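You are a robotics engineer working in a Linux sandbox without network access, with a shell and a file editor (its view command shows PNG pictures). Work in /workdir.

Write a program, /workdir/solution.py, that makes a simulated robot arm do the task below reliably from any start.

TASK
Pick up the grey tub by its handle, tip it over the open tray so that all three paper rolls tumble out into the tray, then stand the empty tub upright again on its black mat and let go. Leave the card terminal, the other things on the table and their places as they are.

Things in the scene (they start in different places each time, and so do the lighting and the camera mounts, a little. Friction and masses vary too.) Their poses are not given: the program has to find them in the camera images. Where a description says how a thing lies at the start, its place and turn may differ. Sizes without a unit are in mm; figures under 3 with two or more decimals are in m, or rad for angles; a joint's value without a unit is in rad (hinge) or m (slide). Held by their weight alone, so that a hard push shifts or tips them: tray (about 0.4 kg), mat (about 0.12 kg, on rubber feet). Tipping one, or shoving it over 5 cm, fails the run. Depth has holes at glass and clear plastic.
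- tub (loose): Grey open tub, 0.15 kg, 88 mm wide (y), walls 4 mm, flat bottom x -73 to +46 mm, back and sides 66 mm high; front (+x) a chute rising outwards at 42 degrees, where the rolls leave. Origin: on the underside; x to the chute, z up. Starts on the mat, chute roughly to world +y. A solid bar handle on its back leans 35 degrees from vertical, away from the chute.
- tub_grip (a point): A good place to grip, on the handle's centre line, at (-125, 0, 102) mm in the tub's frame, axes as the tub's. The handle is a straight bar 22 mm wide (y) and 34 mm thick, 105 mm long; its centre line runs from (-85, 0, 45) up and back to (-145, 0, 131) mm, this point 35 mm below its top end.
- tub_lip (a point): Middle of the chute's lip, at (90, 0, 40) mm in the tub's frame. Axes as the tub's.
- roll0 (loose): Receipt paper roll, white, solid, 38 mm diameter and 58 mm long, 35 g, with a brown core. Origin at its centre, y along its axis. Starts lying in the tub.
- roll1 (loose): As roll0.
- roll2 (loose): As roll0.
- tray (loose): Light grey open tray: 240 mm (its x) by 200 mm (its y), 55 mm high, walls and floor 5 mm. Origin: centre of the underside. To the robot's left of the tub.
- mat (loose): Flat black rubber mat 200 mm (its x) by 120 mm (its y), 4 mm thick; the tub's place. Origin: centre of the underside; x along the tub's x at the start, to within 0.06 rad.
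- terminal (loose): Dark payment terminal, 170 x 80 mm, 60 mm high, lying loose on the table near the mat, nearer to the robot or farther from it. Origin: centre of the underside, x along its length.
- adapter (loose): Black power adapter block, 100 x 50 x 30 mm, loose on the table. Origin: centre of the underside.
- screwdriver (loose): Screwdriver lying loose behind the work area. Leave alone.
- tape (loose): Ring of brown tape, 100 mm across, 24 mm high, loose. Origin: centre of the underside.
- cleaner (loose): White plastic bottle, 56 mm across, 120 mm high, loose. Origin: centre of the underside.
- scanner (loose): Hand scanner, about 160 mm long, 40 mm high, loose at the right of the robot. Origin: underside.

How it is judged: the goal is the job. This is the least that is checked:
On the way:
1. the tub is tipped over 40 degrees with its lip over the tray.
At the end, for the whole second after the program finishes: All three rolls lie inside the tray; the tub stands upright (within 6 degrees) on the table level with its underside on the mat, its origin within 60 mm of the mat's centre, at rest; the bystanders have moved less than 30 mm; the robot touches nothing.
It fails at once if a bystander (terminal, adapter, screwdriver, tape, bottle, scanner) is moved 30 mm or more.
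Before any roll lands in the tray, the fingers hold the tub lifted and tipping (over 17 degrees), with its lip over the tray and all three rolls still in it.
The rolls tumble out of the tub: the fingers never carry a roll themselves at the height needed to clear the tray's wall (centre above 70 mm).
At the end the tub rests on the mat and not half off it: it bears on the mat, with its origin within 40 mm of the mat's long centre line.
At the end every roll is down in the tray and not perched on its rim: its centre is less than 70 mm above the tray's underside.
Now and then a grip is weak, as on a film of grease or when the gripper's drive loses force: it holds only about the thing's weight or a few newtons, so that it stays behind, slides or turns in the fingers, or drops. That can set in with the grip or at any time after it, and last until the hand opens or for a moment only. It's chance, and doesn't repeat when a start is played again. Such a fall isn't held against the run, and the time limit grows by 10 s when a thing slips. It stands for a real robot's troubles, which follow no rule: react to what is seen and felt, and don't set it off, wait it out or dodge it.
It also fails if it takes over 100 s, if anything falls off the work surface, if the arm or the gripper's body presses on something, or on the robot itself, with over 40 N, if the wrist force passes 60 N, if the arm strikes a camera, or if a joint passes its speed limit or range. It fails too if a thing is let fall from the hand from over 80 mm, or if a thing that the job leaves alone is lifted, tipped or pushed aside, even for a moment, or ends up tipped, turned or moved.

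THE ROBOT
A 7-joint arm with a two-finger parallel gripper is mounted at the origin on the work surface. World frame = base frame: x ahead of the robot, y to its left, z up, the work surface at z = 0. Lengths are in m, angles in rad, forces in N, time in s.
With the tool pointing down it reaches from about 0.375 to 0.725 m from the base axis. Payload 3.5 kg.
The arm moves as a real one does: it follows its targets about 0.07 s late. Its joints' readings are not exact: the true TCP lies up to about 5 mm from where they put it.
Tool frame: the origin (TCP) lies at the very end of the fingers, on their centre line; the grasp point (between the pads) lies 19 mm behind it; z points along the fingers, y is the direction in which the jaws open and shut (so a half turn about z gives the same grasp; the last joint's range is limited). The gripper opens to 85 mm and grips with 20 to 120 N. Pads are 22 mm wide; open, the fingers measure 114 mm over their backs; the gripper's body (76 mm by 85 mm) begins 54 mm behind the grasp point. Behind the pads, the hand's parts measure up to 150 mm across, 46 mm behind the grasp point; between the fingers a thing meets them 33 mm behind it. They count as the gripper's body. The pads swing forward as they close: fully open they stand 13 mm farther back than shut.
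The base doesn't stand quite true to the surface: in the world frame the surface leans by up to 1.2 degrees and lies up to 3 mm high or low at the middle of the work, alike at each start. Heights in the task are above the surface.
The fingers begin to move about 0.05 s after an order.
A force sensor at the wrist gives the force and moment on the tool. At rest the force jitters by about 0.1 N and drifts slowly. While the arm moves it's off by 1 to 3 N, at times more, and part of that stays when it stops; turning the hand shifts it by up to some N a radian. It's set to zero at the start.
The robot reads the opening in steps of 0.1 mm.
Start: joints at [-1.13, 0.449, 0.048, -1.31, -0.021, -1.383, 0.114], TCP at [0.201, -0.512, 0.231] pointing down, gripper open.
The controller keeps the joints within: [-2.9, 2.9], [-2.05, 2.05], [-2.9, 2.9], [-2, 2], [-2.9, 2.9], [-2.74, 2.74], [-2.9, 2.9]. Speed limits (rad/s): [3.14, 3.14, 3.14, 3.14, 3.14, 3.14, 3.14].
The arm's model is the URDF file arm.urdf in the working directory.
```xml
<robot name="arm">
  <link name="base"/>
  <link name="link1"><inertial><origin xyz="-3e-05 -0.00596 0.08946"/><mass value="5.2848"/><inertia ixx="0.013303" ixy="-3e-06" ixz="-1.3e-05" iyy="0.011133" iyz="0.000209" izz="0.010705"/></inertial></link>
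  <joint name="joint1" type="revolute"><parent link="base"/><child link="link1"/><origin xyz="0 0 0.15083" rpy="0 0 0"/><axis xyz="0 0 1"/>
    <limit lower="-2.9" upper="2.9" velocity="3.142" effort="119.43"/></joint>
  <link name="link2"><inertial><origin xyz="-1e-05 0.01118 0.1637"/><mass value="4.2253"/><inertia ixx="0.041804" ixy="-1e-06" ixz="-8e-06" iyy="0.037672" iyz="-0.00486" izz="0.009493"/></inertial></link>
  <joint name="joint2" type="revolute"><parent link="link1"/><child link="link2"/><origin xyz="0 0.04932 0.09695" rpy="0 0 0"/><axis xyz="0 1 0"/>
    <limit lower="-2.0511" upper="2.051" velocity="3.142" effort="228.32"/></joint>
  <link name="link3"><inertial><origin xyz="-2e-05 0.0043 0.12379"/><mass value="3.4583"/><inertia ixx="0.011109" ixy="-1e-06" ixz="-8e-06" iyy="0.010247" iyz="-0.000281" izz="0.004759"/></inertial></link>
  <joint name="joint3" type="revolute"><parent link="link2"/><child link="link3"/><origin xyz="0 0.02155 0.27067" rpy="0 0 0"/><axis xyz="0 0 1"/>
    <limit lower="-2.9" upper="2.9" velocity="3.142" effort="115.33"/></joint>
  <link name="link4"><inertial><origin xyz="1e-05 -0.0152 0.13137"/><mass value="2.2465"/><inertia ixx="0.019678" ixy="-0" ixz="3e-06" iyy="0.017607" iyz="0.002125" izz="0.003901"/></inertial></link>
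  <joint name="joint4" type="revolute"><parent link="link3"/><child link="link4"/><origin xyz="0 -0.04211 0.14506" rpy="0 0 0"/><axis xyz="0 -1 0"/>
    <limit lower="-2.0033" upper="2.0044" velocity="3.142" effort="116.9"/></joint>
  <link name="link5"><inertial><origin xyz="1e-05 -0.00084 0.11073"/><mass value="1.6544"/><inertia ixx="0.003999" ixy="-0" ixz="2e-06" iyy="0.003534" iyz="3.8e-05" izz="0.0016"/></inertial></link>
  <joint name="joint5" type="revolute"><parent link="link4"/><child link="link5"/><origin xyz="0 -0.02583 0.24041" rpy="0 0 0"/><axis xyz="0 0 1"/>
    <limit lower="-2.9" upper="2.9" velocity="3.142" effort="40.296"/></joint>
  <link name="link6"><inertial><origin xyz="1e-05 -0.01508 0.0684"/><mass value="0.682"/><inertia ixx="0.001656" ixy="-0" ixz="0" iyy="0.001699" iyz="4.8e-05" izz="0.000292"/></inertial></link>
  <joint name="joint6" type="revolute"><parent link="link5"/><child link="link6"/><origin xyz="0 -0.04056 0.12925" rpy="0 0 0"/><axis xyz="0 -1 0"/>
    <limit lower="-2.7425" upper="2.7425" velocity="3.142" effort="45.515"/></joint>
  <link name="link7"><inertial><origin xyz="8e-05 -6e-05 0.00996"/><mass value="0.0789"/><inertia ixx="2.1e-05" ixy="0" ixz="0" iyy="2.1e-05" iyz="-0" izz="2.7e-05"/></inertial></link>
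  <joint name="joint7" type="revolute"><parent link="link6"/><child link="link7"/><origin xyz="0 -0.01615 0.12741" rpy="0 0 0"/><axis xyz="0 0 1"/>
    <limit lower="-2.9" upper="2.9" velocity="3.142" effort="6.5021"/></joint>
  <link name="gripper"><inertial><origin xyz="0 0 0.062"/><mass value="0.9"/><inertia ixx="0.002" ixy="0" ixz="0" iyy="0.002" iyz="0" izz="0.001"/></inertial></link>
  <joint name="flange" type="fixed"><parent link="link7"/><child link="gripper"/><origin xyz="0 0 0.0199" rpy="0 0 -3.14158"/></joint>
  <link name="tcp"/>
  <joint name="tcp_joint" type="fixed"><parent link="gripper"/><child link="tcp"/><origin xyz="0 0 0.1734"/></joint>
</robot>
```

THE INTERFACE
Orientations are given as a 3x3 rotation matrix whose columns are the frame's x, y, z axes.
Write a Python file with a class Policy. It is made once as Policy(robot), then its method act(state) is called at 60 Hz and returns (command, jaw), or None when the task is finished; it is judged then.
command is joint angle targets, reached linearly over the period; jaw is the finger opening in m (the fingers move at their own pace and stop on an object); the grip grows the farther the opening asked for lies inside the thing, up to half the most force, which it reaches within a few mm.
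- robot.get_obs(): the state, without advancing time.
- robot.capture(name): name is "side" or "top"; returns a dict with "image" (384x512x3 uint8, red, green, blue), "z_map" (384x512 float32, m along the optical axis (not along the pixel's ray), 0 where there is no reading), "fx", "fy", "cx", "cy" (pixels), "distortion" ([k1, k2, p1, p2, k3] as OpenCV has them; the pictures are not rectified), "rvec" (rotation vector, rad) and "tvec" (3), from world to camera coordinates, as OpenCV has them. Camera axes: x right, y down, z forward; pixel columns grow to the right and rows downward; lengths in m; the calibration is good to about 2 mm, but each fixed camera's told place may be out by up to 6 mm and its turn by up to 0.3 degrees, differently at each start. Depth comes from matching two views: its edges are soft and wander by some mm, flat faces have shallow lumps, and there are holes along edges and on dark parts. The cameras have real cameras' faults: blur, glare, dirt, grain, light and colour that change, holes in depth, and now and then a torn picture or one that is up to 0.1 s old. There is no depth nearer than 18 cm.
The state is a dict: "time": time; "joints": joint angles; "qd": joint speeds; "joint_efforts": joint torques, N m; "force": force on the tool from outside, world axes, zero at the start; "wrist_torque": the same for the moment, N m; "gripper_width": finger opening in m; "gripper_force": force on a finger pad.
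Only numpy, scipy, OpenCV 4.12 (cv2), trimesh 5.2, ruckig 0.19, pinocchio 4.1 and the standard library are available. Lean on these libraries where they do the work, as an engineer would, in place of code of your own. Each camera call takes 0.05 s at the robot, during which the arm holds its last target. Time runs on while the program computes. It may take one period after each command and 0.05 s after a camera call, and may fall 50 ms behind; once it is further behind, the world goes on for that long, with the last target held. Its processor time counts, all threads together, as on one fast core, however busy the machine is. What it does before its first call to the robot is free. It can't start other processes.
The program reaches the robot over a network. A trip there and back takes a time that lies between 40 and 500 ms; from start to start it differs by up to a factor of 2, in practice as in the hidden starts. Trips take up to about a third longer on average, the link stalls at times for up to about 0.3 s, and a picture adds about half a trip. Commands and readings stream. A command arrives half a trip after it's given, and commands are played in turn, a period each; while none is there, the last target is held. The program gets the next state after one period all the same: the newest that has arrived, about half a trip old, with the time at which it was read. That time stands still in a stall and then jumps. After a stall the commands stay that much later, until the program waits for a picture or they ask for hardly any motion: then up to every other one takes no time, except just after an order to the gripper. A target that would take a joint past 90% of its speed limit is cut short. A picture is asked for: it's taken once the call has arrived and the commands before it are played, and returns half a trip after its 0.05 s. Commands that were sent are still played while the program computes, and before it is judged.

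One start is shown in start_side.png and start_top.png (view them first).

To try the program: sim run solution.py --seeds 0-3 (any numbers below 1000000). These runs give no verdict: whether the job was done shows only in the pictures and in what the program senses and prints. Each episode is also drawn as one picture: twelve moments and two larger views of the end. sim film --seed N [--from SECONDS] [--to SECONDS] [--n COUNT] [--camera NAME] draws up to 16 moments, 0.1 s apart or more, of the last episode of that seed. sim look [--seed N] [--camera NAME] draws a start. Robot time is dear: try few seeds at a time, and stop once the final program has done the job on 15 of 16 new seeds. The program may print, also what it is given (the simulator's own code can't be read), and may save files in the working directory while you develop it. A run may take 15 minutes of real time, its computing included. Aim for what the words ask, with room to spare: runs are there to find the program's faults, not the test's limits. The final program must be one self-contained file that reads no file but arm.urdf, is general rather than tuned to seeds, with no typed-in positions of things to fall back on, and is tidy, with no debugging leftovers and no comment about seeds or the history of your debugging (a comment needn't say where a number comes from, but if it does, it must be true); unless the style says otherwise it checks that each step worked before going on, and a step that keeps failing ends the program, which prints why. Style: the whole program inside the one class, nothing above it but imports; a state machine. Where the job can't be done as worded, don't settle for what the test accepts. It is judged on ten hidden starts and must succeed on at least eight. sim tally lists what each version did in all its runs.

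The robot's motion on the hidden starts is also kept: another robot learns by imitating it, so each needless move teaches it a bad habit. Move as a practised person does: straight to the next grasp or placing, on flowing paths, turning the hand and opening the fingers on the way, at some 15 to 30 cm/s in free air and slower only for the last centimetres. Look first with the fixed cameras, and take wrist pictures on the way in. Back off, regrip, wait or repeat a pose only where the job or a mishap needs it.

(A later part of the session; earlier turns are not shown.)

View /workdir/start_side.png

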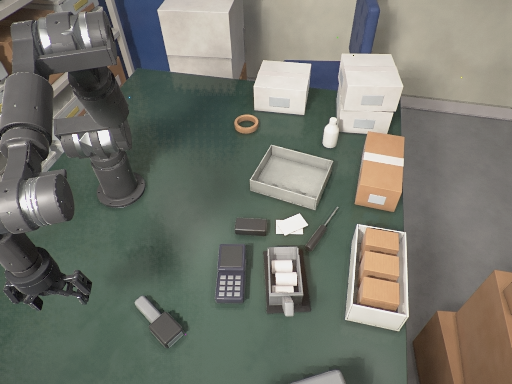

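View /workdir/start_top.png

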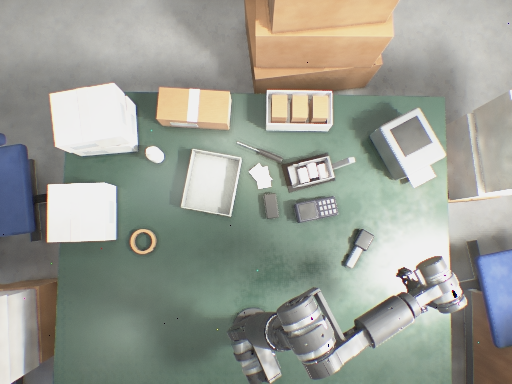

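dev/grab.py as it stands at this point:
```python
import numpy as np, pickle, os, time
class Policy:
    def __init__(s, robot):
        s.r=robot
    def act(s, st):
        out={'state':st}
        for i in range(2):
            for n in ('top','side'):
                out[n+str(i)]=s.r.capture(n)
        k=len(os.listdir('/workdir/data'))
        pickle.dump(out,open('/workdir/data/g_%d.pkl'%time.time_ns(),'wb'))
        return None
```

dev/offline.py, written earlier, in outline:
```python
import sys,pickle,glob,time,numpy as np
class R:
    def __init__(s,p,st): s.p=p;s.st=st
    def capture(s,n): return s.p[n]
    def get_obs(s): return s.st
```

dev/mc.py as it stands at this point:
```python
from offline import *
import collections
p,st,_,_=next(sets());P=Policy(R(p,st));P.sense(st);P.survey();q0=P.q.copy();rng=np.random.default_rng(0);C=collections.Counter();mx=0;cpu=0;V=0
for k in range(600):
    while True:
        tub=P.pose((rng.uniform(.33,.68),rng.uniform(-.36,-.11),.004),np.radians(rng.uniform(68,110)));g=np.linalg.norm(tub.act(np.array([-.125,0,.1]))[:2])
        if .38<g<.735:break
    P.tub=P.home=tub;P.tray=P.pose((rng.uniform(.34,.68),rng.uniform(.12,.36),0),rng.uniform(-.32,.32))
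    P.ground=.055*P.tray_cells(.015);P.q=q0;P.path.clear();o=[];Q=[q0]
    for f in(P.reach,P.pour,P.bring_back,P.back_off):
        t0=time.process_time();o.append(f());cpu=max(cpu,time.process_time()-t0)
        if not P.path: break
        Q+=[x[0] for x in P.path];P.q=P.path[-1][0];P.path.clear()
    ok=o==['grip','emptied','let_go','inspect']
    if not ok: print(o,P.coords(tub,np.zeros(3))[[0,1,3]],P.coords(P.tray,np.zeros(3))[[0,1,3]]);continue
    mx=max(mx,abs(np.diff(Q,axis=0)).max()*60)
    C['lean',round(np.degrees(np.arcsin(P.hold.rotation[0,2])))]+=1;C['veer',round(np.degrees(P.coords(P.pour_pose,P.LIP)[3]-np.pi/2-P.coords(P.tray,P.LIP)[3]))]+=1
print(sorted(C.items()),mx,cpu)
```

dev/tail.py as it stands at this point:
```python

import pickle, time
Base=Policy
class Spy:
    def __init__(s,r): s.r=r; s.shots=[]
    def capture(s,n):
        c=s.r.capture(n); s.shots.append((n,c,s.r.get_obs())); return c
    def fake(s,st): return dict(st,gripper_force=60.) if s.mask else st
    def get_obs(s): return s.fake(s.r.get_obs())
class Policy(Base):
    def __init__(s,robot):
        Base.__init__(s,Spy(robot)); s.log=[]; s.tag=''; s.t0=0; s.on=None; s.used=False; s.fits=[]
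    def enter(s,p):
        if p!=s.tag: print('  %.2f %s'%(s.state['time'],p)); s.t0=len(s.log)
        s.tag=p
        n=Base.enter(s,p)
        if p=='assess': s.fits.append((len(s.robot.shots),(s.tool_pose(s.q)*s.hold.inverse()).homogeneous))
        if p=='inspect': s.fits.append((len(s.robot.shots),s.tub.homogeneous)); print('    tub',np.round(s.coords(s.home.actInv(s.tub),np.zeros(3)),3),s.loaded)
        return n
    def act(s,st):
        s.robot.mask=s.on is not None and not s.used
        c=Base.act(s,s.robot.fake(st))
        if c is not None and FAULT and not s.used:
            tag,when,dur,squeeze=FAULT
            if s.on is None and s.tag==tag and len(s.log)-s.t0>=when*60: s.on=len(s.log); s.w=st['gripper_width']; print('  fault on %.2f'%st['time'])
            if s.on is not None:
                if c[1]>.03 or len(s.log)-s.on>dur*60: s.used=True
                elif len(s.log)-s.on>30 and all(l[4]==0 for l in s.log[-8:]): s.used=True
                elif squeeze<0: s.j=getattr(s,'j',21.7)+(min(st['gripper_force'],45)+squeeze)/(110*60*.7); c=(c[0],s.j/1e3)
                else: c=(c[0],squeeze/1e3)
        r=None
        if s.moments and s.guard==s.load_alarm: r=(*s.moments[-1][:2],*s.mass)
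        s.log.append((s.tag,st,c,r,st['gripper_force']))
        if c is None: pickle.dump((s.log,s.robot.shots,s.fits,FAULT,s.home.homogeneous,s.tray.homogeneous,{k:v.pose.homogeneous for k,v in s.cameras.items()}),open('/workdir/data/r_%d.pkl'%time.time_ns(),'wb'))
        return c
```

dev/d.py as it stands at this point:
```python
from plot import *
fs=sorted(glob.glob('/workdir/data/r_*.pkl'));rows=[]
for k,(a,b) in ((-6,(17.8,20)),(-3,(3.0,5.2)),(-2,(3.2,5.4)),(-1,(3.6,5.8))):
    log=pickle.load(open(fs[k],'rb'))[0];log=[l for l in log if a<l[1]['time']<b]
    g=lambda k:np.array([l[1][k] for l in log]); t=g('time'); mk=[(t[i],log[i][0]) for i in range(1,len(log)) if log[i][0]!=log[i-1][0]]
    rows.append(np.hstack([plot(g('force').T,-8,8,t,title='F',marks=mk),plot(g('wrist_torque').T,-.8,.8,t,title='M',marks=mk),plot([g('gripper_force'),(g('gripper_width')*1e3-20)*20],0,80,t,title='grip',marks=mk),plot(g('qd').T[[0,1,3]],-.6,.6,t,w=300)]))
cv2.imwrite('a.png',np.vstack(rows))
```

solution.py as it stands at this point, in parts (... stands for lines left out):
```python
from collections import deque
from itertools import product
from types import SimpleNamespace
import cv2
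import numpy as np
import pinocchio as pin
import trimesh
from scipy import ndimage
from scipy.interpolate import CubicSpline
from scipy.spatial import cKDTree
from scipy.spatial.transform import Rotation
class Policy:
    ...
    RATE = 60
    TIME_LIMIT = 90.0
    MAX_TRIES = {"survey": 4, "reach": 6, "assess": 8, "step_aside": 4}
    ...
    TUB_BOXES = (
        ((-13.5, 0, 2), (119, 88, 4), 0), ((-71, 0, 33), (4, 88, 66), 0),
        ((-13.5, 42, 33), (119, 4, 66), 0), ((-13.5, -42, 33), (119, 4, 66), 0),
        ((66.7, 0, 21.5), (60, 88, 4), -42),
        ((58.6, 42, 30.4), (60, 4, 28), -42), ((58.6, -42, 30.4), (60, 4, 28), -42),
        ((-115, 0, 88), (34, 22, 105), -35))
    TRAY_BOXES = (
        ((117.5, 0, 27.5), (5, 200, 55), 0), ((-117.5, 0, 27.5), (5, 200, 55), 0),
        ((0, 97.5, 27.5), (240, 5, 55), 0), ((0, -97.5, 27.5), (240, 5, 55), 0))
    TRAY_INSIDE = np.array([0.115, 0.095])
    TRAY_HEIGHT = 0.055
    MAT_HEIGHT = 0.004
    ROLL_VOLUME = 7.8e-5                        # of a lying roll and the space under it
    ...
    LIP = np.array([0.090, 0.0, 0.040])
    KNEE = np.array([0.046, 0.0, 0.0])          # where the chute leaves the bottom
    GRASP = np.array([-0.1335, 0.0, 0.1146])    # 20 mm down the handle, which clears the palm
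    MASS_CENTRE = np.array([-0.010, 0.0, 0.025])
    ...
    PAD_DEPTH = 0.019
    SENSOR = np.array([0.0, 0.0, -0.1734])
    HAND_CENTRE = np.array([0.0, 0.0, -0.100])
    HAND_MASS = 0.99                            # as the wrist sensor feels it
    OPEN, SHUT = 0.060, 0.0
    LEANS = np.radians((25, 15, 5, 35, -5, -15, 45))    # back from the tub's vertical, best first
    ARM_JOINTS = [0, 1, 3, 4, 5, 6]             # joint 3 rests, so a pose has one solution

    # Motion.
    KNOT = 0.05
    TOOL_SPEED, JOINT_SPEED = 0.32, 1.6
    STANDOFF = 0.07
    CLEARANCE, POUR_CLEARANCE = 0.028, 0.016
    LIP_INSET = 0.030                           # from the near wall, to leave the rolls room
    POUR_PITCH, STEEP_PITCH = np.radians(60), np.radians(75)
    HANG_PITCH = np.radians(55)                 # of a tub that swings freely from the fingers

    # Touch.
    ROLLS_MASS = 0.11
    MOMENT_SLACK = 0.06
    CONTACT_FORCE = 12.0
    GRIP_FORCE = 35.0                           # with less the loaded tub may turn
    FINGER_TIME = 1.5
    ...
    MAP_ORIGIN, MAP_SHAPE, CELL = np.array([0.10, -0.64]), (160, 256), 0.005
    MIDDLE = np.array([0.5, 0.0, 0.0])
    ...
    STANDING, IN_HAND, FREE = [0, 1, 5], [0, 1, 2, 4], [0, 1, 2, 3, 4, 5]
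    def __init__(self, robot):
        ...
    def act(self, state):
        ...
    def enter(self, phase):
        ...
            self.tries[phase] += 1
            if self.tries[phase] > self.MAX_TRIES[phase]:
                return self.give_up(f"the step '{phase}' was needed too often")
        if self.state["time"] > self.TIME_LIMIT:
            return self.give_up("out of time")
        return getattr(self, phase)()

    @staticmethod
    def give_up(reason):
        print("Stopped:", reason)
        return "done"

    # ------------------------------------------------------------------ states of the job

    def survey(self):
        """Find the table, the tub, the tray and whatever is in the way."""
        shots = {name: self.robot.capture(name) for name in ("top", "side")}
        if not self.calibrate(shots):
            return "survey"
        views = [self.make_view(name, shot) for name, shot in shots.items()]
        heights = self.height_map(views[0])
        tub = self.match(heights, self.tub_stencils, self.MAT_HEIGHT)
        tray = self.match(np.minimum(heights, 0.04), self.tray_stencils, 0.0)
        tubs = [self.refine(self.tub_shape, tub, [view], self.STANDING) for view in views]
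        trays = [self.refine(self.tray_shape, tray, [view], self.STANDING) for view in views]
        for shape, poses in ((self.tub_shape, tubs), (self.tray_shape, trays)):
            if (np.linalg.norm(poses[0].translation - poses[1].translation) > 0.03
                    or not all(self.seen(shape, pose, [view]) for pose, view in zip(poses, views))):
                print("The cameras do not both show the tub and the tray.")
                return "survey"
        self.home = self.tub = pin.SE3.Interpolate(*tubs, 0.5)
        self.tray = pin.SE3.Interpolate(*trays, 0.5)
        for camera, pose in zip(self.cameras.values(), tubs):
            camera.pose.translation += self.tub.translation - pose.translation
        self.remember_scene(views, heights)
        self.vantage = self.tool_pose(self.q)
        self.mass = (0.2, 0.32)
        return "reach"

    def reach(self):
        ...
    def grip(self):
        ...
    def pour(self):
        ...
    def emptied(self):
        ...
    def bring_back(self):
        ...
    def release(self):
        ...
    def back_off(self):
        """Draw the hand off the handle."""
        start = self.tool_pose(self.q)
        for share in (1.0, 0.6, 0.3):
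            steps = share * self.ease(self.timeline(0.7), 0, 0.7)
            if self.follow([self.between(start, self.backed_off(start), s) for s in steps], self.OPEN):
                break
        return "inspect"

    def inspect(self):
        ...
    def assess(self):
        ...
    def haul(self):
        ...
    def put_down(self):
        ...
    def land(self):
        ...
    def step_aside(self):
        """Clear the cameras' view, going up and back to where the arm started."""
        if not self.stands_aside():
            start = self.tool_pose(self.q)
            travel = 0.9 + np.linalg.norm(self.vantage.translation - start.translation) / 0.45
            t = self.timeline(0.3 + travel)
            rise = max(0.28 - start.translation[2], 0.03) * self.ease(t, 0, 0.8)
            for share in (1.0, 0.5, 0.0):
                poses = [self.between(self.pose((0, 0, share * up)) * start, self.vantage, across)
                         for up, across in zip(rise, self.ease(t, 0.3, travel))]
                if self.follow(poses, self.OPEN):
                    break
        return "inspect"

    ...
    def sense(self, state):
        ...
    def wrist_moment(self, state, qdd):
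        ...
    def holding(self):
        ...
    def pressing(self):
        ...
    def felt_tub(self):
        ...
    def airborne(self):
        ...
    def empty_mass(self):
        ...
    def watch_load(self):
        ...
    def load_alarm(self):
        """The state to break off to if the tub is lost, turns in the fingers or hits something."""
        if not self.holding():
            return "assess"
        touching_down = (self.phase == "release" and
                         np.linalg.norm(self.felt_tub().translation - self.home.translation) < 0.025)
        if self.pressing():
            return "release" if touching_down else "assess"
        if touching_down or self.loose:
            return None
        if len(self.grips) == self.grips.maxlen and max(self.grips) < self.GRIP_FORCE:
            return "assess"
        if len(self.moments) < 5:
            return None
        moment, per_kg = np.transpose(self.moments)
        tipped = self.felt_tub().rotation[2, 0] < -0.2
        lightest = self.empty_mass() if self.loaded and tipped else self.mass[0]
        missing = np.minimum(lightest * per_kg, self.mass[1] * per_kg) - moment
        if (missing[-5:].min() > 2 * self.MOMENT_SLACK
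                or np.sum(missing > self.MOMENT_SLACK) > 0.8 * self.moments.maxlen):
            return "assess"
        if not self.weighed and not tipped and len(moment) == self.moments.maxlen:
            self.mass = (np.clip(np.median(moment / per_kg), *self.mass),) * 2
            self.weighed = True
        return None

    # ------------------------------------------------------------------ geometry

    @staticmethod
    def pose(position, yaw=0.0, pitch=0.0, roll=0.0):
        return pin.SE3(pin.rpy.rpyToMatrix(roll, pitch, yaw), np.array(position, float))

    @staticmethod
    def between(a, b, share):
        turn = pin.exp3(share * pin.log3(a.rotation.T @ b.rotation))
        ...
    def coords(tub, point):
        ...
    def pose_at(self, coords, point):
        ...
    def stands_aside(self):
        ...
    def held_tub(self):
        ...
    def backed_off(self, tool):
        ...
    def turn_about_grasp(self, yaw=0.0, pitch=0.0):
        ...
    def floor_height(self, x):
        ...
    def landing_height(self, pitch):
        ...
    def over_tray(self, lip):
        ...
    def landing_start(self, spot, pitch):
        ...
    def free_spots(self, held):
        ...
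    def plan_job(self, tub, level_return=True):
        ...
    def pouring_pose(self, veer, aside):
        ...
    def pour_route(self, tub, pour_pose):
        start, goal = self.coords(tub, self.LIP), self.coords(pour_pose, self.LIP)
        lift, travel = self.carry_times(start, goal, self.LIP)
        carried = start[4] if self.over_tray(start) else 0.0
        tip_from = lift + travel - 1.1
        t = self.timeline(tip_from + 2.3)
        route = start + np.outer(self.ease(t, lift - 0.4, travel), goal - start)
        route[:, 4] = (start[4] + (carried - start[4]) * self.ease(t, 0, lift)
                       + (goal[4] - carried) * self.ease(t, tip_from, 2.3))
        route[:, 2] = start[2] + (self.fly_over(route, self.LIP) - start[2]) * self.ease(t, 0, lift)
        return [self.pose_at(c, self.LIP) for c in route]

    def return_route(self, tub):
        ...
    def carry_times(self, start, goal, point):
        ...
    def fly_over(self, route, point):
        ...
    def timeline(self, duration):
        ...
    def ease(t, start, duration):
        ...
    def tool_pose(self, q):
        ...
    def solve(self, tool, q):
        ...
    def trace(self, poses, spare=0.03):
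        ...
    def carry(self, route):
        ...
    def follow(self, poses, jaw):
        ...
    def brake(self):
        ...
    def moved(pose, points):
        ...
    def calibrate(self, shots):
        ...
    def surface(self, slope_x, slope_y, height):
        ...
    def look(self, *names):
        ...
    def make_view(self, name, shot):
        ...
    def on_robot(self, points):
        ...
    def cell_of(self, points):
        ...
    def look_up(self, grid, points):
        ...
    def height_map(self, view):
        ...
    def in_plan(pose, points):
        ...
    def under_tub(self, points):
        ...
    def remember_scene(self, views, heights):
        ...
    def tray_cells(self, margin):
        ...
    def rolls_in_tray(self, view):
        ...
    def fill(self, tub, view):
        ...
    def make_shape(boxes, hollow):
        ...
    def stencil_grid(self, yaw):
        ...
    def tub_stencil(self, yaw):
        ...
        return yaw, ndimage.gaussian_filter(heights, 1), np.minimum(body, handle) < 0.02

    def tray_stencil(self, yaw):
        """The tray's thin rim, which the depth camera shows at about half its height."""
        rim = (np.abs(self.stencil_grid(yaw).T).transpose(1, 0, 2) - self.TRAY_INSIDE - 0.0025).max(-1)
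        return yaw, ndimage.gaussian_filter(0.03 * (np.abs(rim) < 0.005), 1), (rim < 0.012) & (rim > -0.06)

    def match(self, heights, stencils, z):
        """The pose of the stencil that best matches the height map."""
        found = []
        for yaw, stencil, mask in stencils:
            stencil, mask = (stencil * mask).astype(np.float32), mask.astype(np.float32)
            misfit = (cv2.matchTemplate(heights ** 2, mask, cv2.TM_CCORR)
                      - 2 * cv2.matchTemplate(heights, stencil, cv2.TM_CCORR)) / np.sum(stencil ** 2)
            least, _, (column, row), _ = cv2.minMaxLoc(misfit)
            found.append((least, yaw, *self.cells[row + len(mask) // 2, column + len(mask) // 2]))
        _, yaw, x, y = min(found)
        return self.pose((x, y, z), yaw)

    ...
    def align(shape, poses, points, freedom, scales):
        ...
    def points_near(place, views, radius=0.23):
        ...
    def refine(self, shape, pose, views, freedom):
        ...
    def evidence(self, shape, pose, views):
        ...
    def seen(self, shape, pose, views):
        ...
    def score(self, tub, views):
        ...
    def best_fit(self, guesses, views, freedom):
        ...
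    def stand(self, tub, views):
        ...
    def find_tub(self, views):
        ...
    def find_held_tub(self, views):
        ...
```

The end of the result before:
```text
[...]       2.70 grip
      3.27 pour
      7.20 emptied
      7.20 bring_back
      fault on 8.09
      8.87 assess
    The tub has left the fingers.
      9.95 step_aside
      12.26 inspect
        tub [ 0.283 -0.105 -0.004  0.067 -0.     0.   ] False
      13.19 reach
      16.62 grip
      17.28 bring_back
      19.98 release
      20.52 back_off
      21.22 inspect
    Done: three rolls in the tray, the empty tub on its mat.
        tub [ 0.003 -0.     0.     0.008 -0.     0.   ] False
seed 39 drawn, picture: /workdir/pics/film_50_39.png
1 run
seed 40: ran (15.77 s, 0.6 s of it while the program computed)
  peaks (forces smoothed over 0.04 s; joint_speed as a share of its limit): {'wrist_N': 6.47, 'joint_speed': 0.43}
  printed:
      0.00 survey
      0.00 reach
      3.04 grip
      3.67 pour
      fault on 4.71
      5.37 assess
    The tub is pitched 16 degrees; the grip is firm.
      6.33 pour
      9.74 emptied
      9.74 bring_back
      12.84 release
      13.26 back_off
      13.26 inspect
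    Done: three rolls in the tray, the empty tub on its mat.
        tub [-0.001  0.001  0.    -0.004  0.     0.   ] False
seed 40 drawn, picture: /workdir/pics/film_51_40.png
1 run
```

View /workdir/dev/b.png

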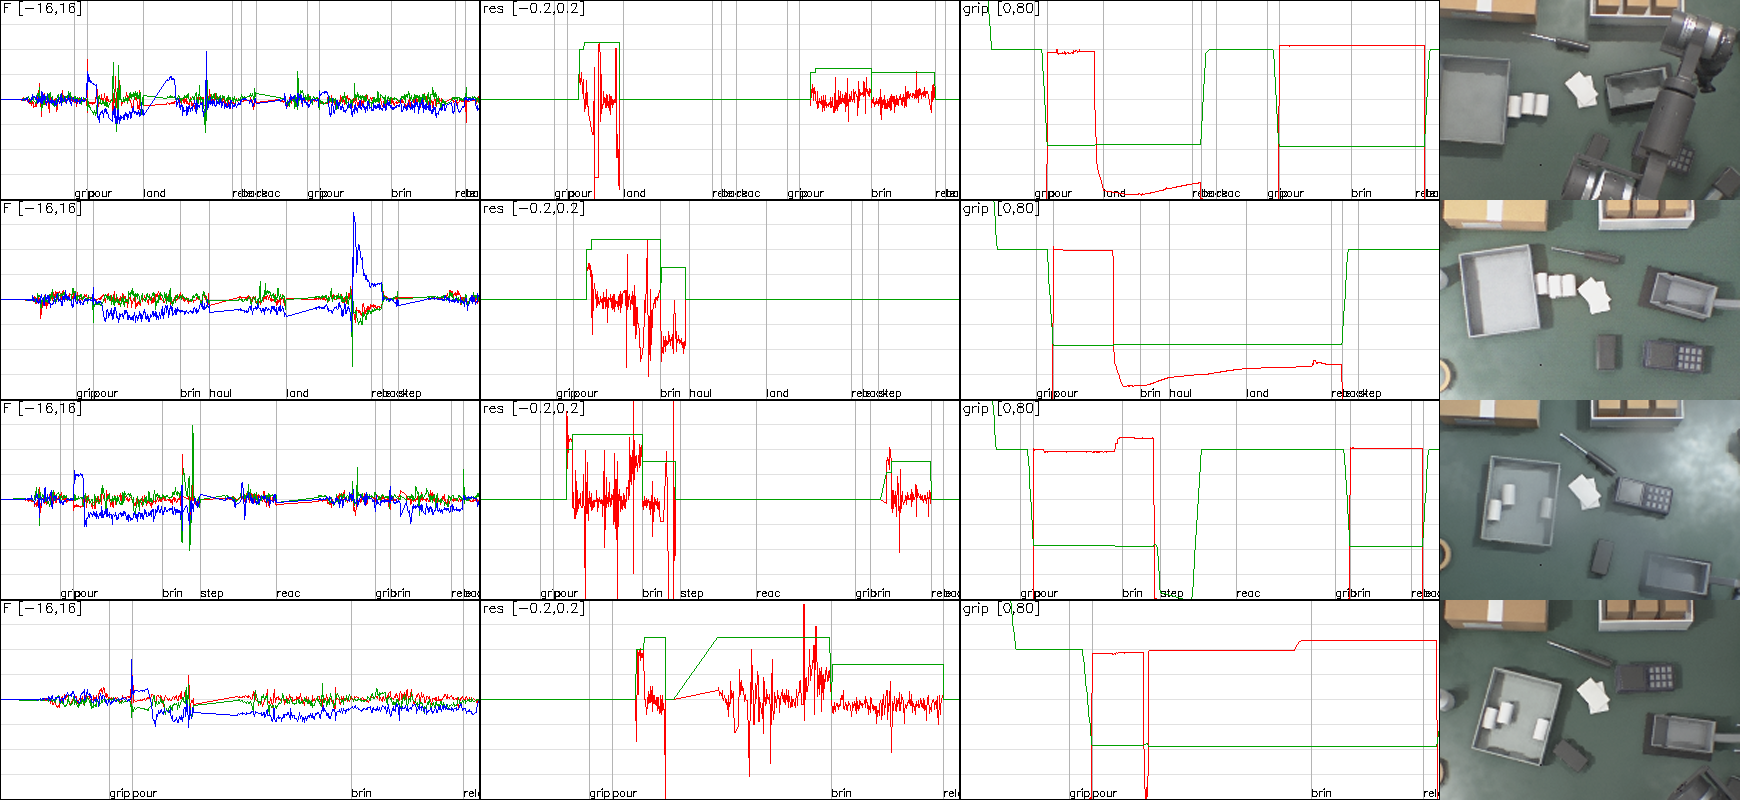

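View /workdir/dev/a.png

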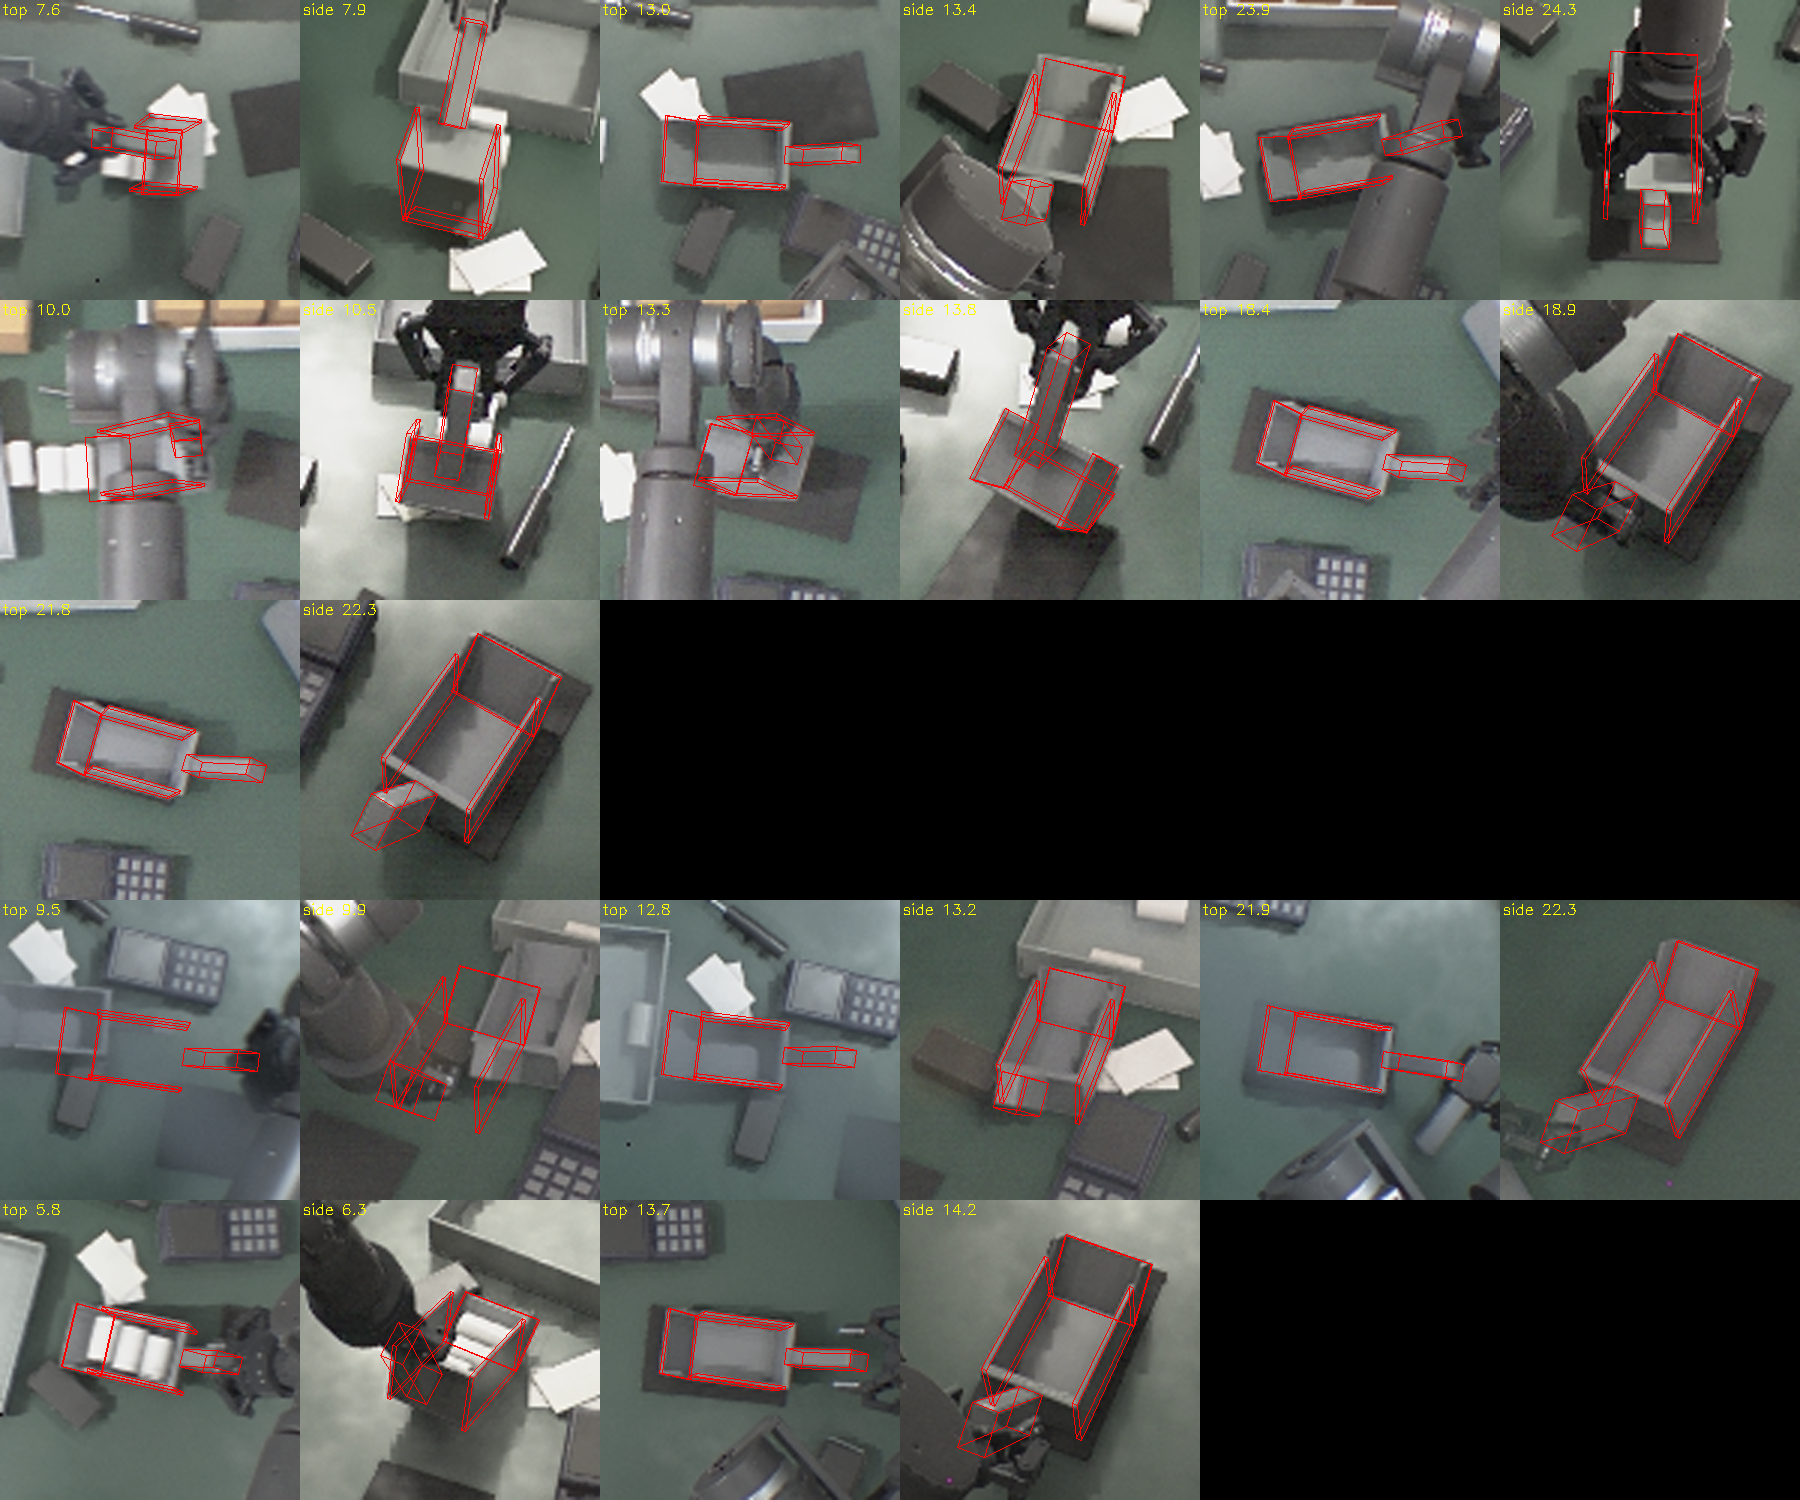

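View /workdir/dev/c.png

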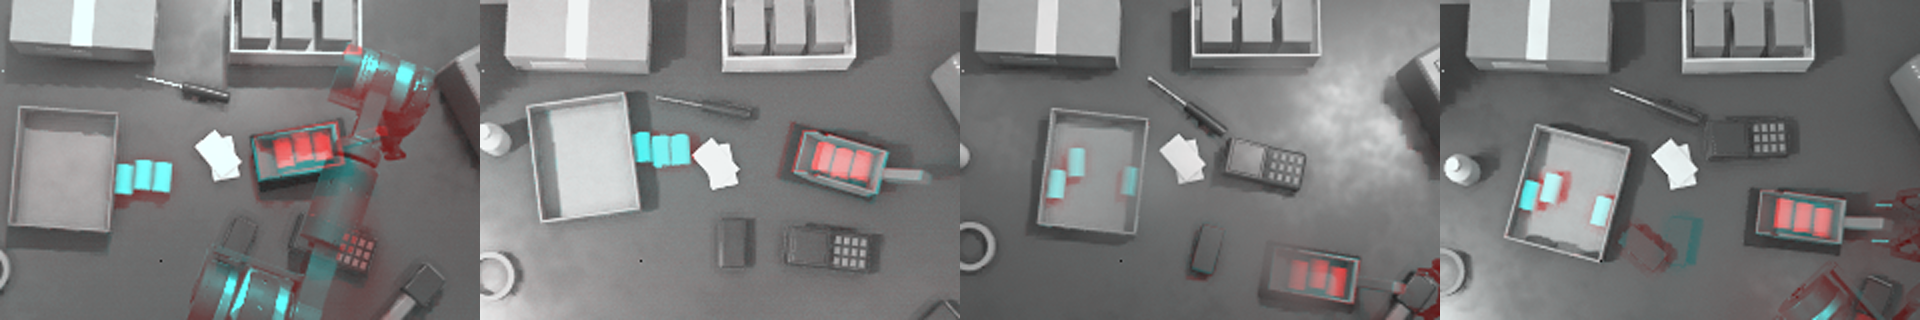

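```bash
cd /workdir; sim run dev/grab.py --seeds 38 >/dev/null; cat > dev/s38.py <<'E'
from offline import *
import cv2
d=pickle.load(open(sorted(glob.glob('data/g_*.pkl'))[-1],'rb'));p={'top':d['top0'],'side':d['side0']}
P=Policy(R(p,d['state']));P.sense(d['state']);P.calibrate(p);v=[P.make_view(k,p[k]) for k in p];H=P.height_map(v[0])
for sh,po in((P.tub_shape,P.match(H,P.tub_stencils,.004)),(P.tray_shape,P.match(np.minimum(H,.04),P.tray_stencils,0))):
    print(P.coords(po,np.zeros(3)))
    for x in v: f=P.refine(sh,po,[x],P.STANDING);print('  ',P.coords(f,np.zeros(3)),P.evidence(sh,f,[x]))
h=cv2.resize(cv2.applyColorMap(np.clip((H[::-1,::-1]+.02)/.17*255,0,255).astype(np.uint8),cv2.COLORMAP_TURBO),(614,384))
cv2.imwrite('dev/a.png',np.hstack([p['top']['image'][...,::-1],p['side']['image'][...,::-1],h]))
E
python3 dev/s38.py
```

View /workdir/dev/a.png

```text
[ 0.527 -0.362  0.004  1.641 -0.     0.   ]
   [ 0.532 -0.348  0.004  1.574 -0.     0.   ] (np.int64(104), np.int64(1))
   [ 0.53  -0.35   0.004  1.533 -0.     0.   ] (np.int64(191), np.int64(2))
[ 0.427  0.128  0.     0.105 -0.     0.   ]
   [ 0.43   0.126  0.     0.085 -0.     0.   ] (np.int64(4), np.int64(1))
   [ 0.427  0.123  0.     0.061 -0.     0.   ] (np.int64(289), np.int64(3))
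```

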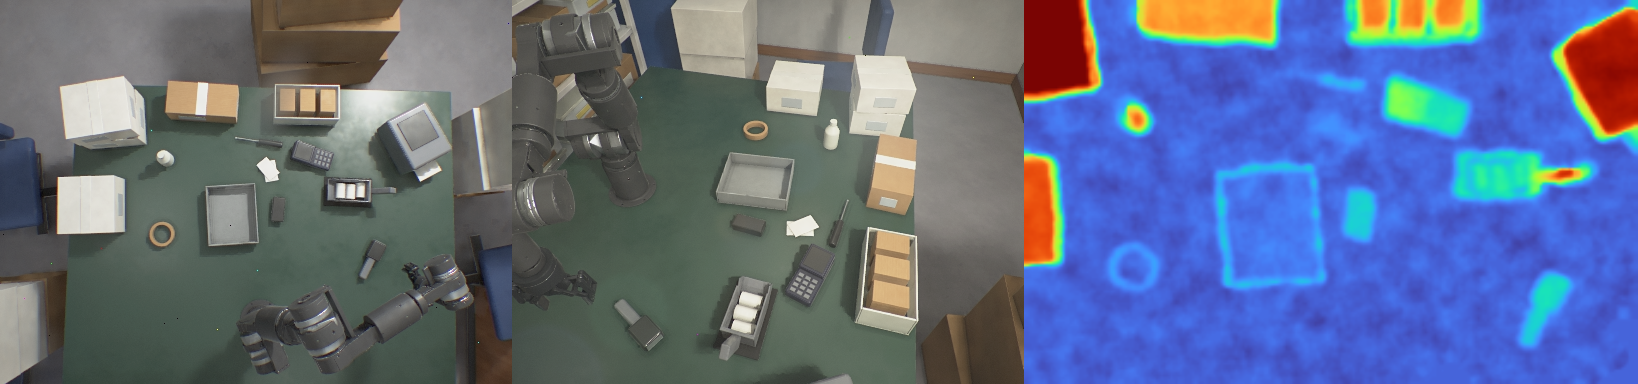

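```bash
cd /workdir; python3 - <<'E'
s=open('solution.py').read()
def sub(a,b,new):
    global s
    i=s.index(a);j=s.index(b,i);s=s[:i]+new+s[j:]
def rep(a,b,n=1):
    global s
    assert s.count(a)==n,(a,s.count(a)); s=s.replace(a,b)
sub("        tub = self.match(heights","        self.remember_scene",'''        tubs = self.locate(self.tub_shape, self.tub_stencils, heights, self.MAT_HEIGHT, views)
        trays = self.locate(self.tray_shape, self.tray_stencils, np.minimum(heights, 0.04), 0.0, views)
        if not (tubs and trays):
            print("The cameras do not show the", "tray." if tubs else "tub.")
            return "survey"
        self.home = self.tub = self.between(*tubs, 0.5)
        self.tray = self.between(*trays, 0.5)
        for camera, pose in zip(self.cameras.values(), tubs):
            camera.pose.translation += self.tub.translation - pose.translation
''')
sub("    def match(self","    @staticmethod\n    def align",'''    def locate(self, shape, stencils, heights, z, views):
        """A standing thing's pose by each camera, from the best stencil match that both bear out."""
        matches = []
        for yaw, stencil, mask in stencils:
            stencil, mask = (stencil * mask).astype(np.float32), mask.astype(np.float32)
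            misfit = (cv2.matchTemplate(heights ** 2, mask, cv2.TM_CCORR)
                      - 2 * cv2.matchTemplate(heights, stencil, cv2.TM_CCORR)) / np.sum(stencil ** 2)
            least, _, (column, row), _ = cv2.minMaxLoc(misfit)
            matches.append((least, yaw, *self.cells[row + len(mask) // 2, column + len(mask) // 2]))
        for _, yaw, x, y in sorted(matches)[:4]:
            poses = [self.refine(shape, self.pose((x, y, z), yaw), [view], self.STANDING) for view in views]
            hits, misses = np.sum([self.evidence(shape, pose, [view]) for pose, view in zip(poses, views)], 0)
            apart = np.linalg.norm(poses[0].translation - poses[1].translation)
            if hits > 80 and misses < 0.25 * hits and apart < 0.03:
                return poses
        return None

''')
rep("    LIP_INSET = 0.030                           # from the near wall, to leave the rolls room\n",
"""    LIP_INSET = 0.036                           # from the near wall, to leave the rolls room
    LIP_LEAD = 0.040                            # farther in at first, should the tub swing back
""")
rep('''        route = start + np.outer(self.ease(t, lift - 0.4, travel), goal - start)
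        route[:, 4] = (start[4] + (carried''','''        route = start + np.outer(self.ease(t, lift - 0.4, travel), goal + lead - start)
        route -= np.outer(self.ease(t, tip_from + 0.4, 1.5), lead)
        route[:, 4] = (start[4] + (carried''')
rep('''        lift, travel = self.carry_times(start, goal, self.LIP)
''','''        lead = self.LIP_LEAD * np.r_[np.cos(goal[3]), np.sin(goal[3]), 0, 0, 0, 0]
        lift, travel = self.carry_times(start, goal + lead, self.LIP)
''')
rep('''        tipped = self.felt_tub().rotation[2, 0] < -0.2
        lightest = self.empty_mass() if self.loaded and tipped else self.mass[0]
''','''        pitch = self.coords(self.felt_tub(), self.LIP)[4]
        lightest = self.empty_mass() if self.loaded and pitch > self.SPILL_PITCH else self.mass[0]
''')
rep("not self.weighed and not tipped and","not self.weighed and abs(pitch) < 0.2 and")
rep("    HANG_PITCH =","    SPILL_PITCH = np.radians(27)                # the rolls stay in up to here\n    HANG_PITCH =")
sub("        for share in (1.0, 0.6, 0.3):","        return \"inspect\"",'''        up_and_over = self.pose(self.tub.rotation @ (0.05, 0.0, 0.06)) * start
        steps = self.ease(self.timeline(0.7), 0, 0.7)
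        for goal in (self.backed_off(start), up_and_over):
            if self.follow([self.between(start, goal, step) for step in steps], self.OPEN):
                break
''')
open('solution.py','w').write(s)
s=open('dev/tail.py').read().replace("if c is None: pickle","if c is None and s.home is not None: pickle")
open('dev/tail.py','w').write(s)
E
cat > dev/margin.py <<'E'
from offline import *
import cv2
def starts():
    for p,st,_,_ in sets(): yield p,st
    for f in sorted(glob.glob('/workdir/data/r_*.pkl')):
        log,shots,*_=pickle.load(open(f,'rb')); yield {s[0]:s[1] for s in shots[:2]},log[0][1]
out=[]
for p,st in starts():
    P=Policy(R(p,st));P.sense(st);P.calibrate(p);v=[P.make_view(k,p[k]) for k in p];H=P.height_map(v[0]);row=[]
    for sh,ss,h,z in((P.tub_shape,P.tub_stencils,H,.004),(P.tray_shape,P.tray_stencils,np.minimum(H,.04),0)):
        M=np.min([(cv2.matchTemplate(h**2,m.astype('f'),cv2.TM_CCORR)-2*cv2.matchTemplate(h,(t*m).astype('f'),cv2.TM_CCORR))/np.sum((t*m)**2) for _,t,m in ss],0)+1
        b,_,l,_=cv2.minMaxLoc(M);cv2.circle(M,l,8,9,-1);po=P.locate(sh,ss,h,z,v)
        e=np.sum([P.evidence(sh,a,[x]) for a,x in zip(po,v)],0);d=po[0].actInv(po[1])
        row+=[b,M.min()-b,e[0],e[1]/e[0],np.linalg.norm(d.translation)*1e3,abs(np.degrees(np.arcsin(d.rotation[1,0]))),*po[0].translation[:2],P.coords(po[0],P.LIP)[3]]
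    out.append(row)
o=np.array(out);print(len(o),'best gap hits missratio apart dyaw x y yaw')
for k in(0,9): print(o[:,k:k+9].min(0));print(o[:,k:k+9].mean(0));print(o[:,k:k+9].max(0));print()
E
OMP_NUM_THREADS=1 python3 dev/margin.py; sed -i "s/'let_go'/'release'/" dev/mc.py; OMP_NUM_THREADS=1 python3 dev/mc.py | grep -v Stopped
```

```text
48 best gap hits missratio apart dyaw x y yaw
[  0.086   0.165 167.      0.002   0.853   0.036   0.36   -0.366   1.241]
[  0.141   0.245 308.083   0.018   7.297   1.075   0.526  -0.254   1.553]
[  0.205   0.298 492.      0.063  16.701   3.595   0.646  -0.106   1.864]

[  0.364   0.133 278.      0.      2.188   0.031   0.365   0.123  -0.277]
[  0.505   0.316 436.125   0.009   8.572   0.649   0.521   0.225  -0.037]
[  0.679   0.465 553.      0.021  20.23    1.79    0.648   0.342   0.274]

['done'] [ 0.472 -0.337  1.328] [ 0.674  0.351 -0.318]
['done'] [ 0.375 -0.289  1.85 ] [ 0.659  0.348 -0.312]
[(('lean', -15), 6), (('lean', -5), 76), (('lean', 5), 76), (('lean', 15), 106), (('lean', 25), 315), (('lean', 35), 10), (('lean', 45), 9), (('veer', 0), 569), (('veer', 12), 18), (('veer', 24), 7), (('veer', 36), 4)] 1.4424170841567596 0.4805207770000024
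```

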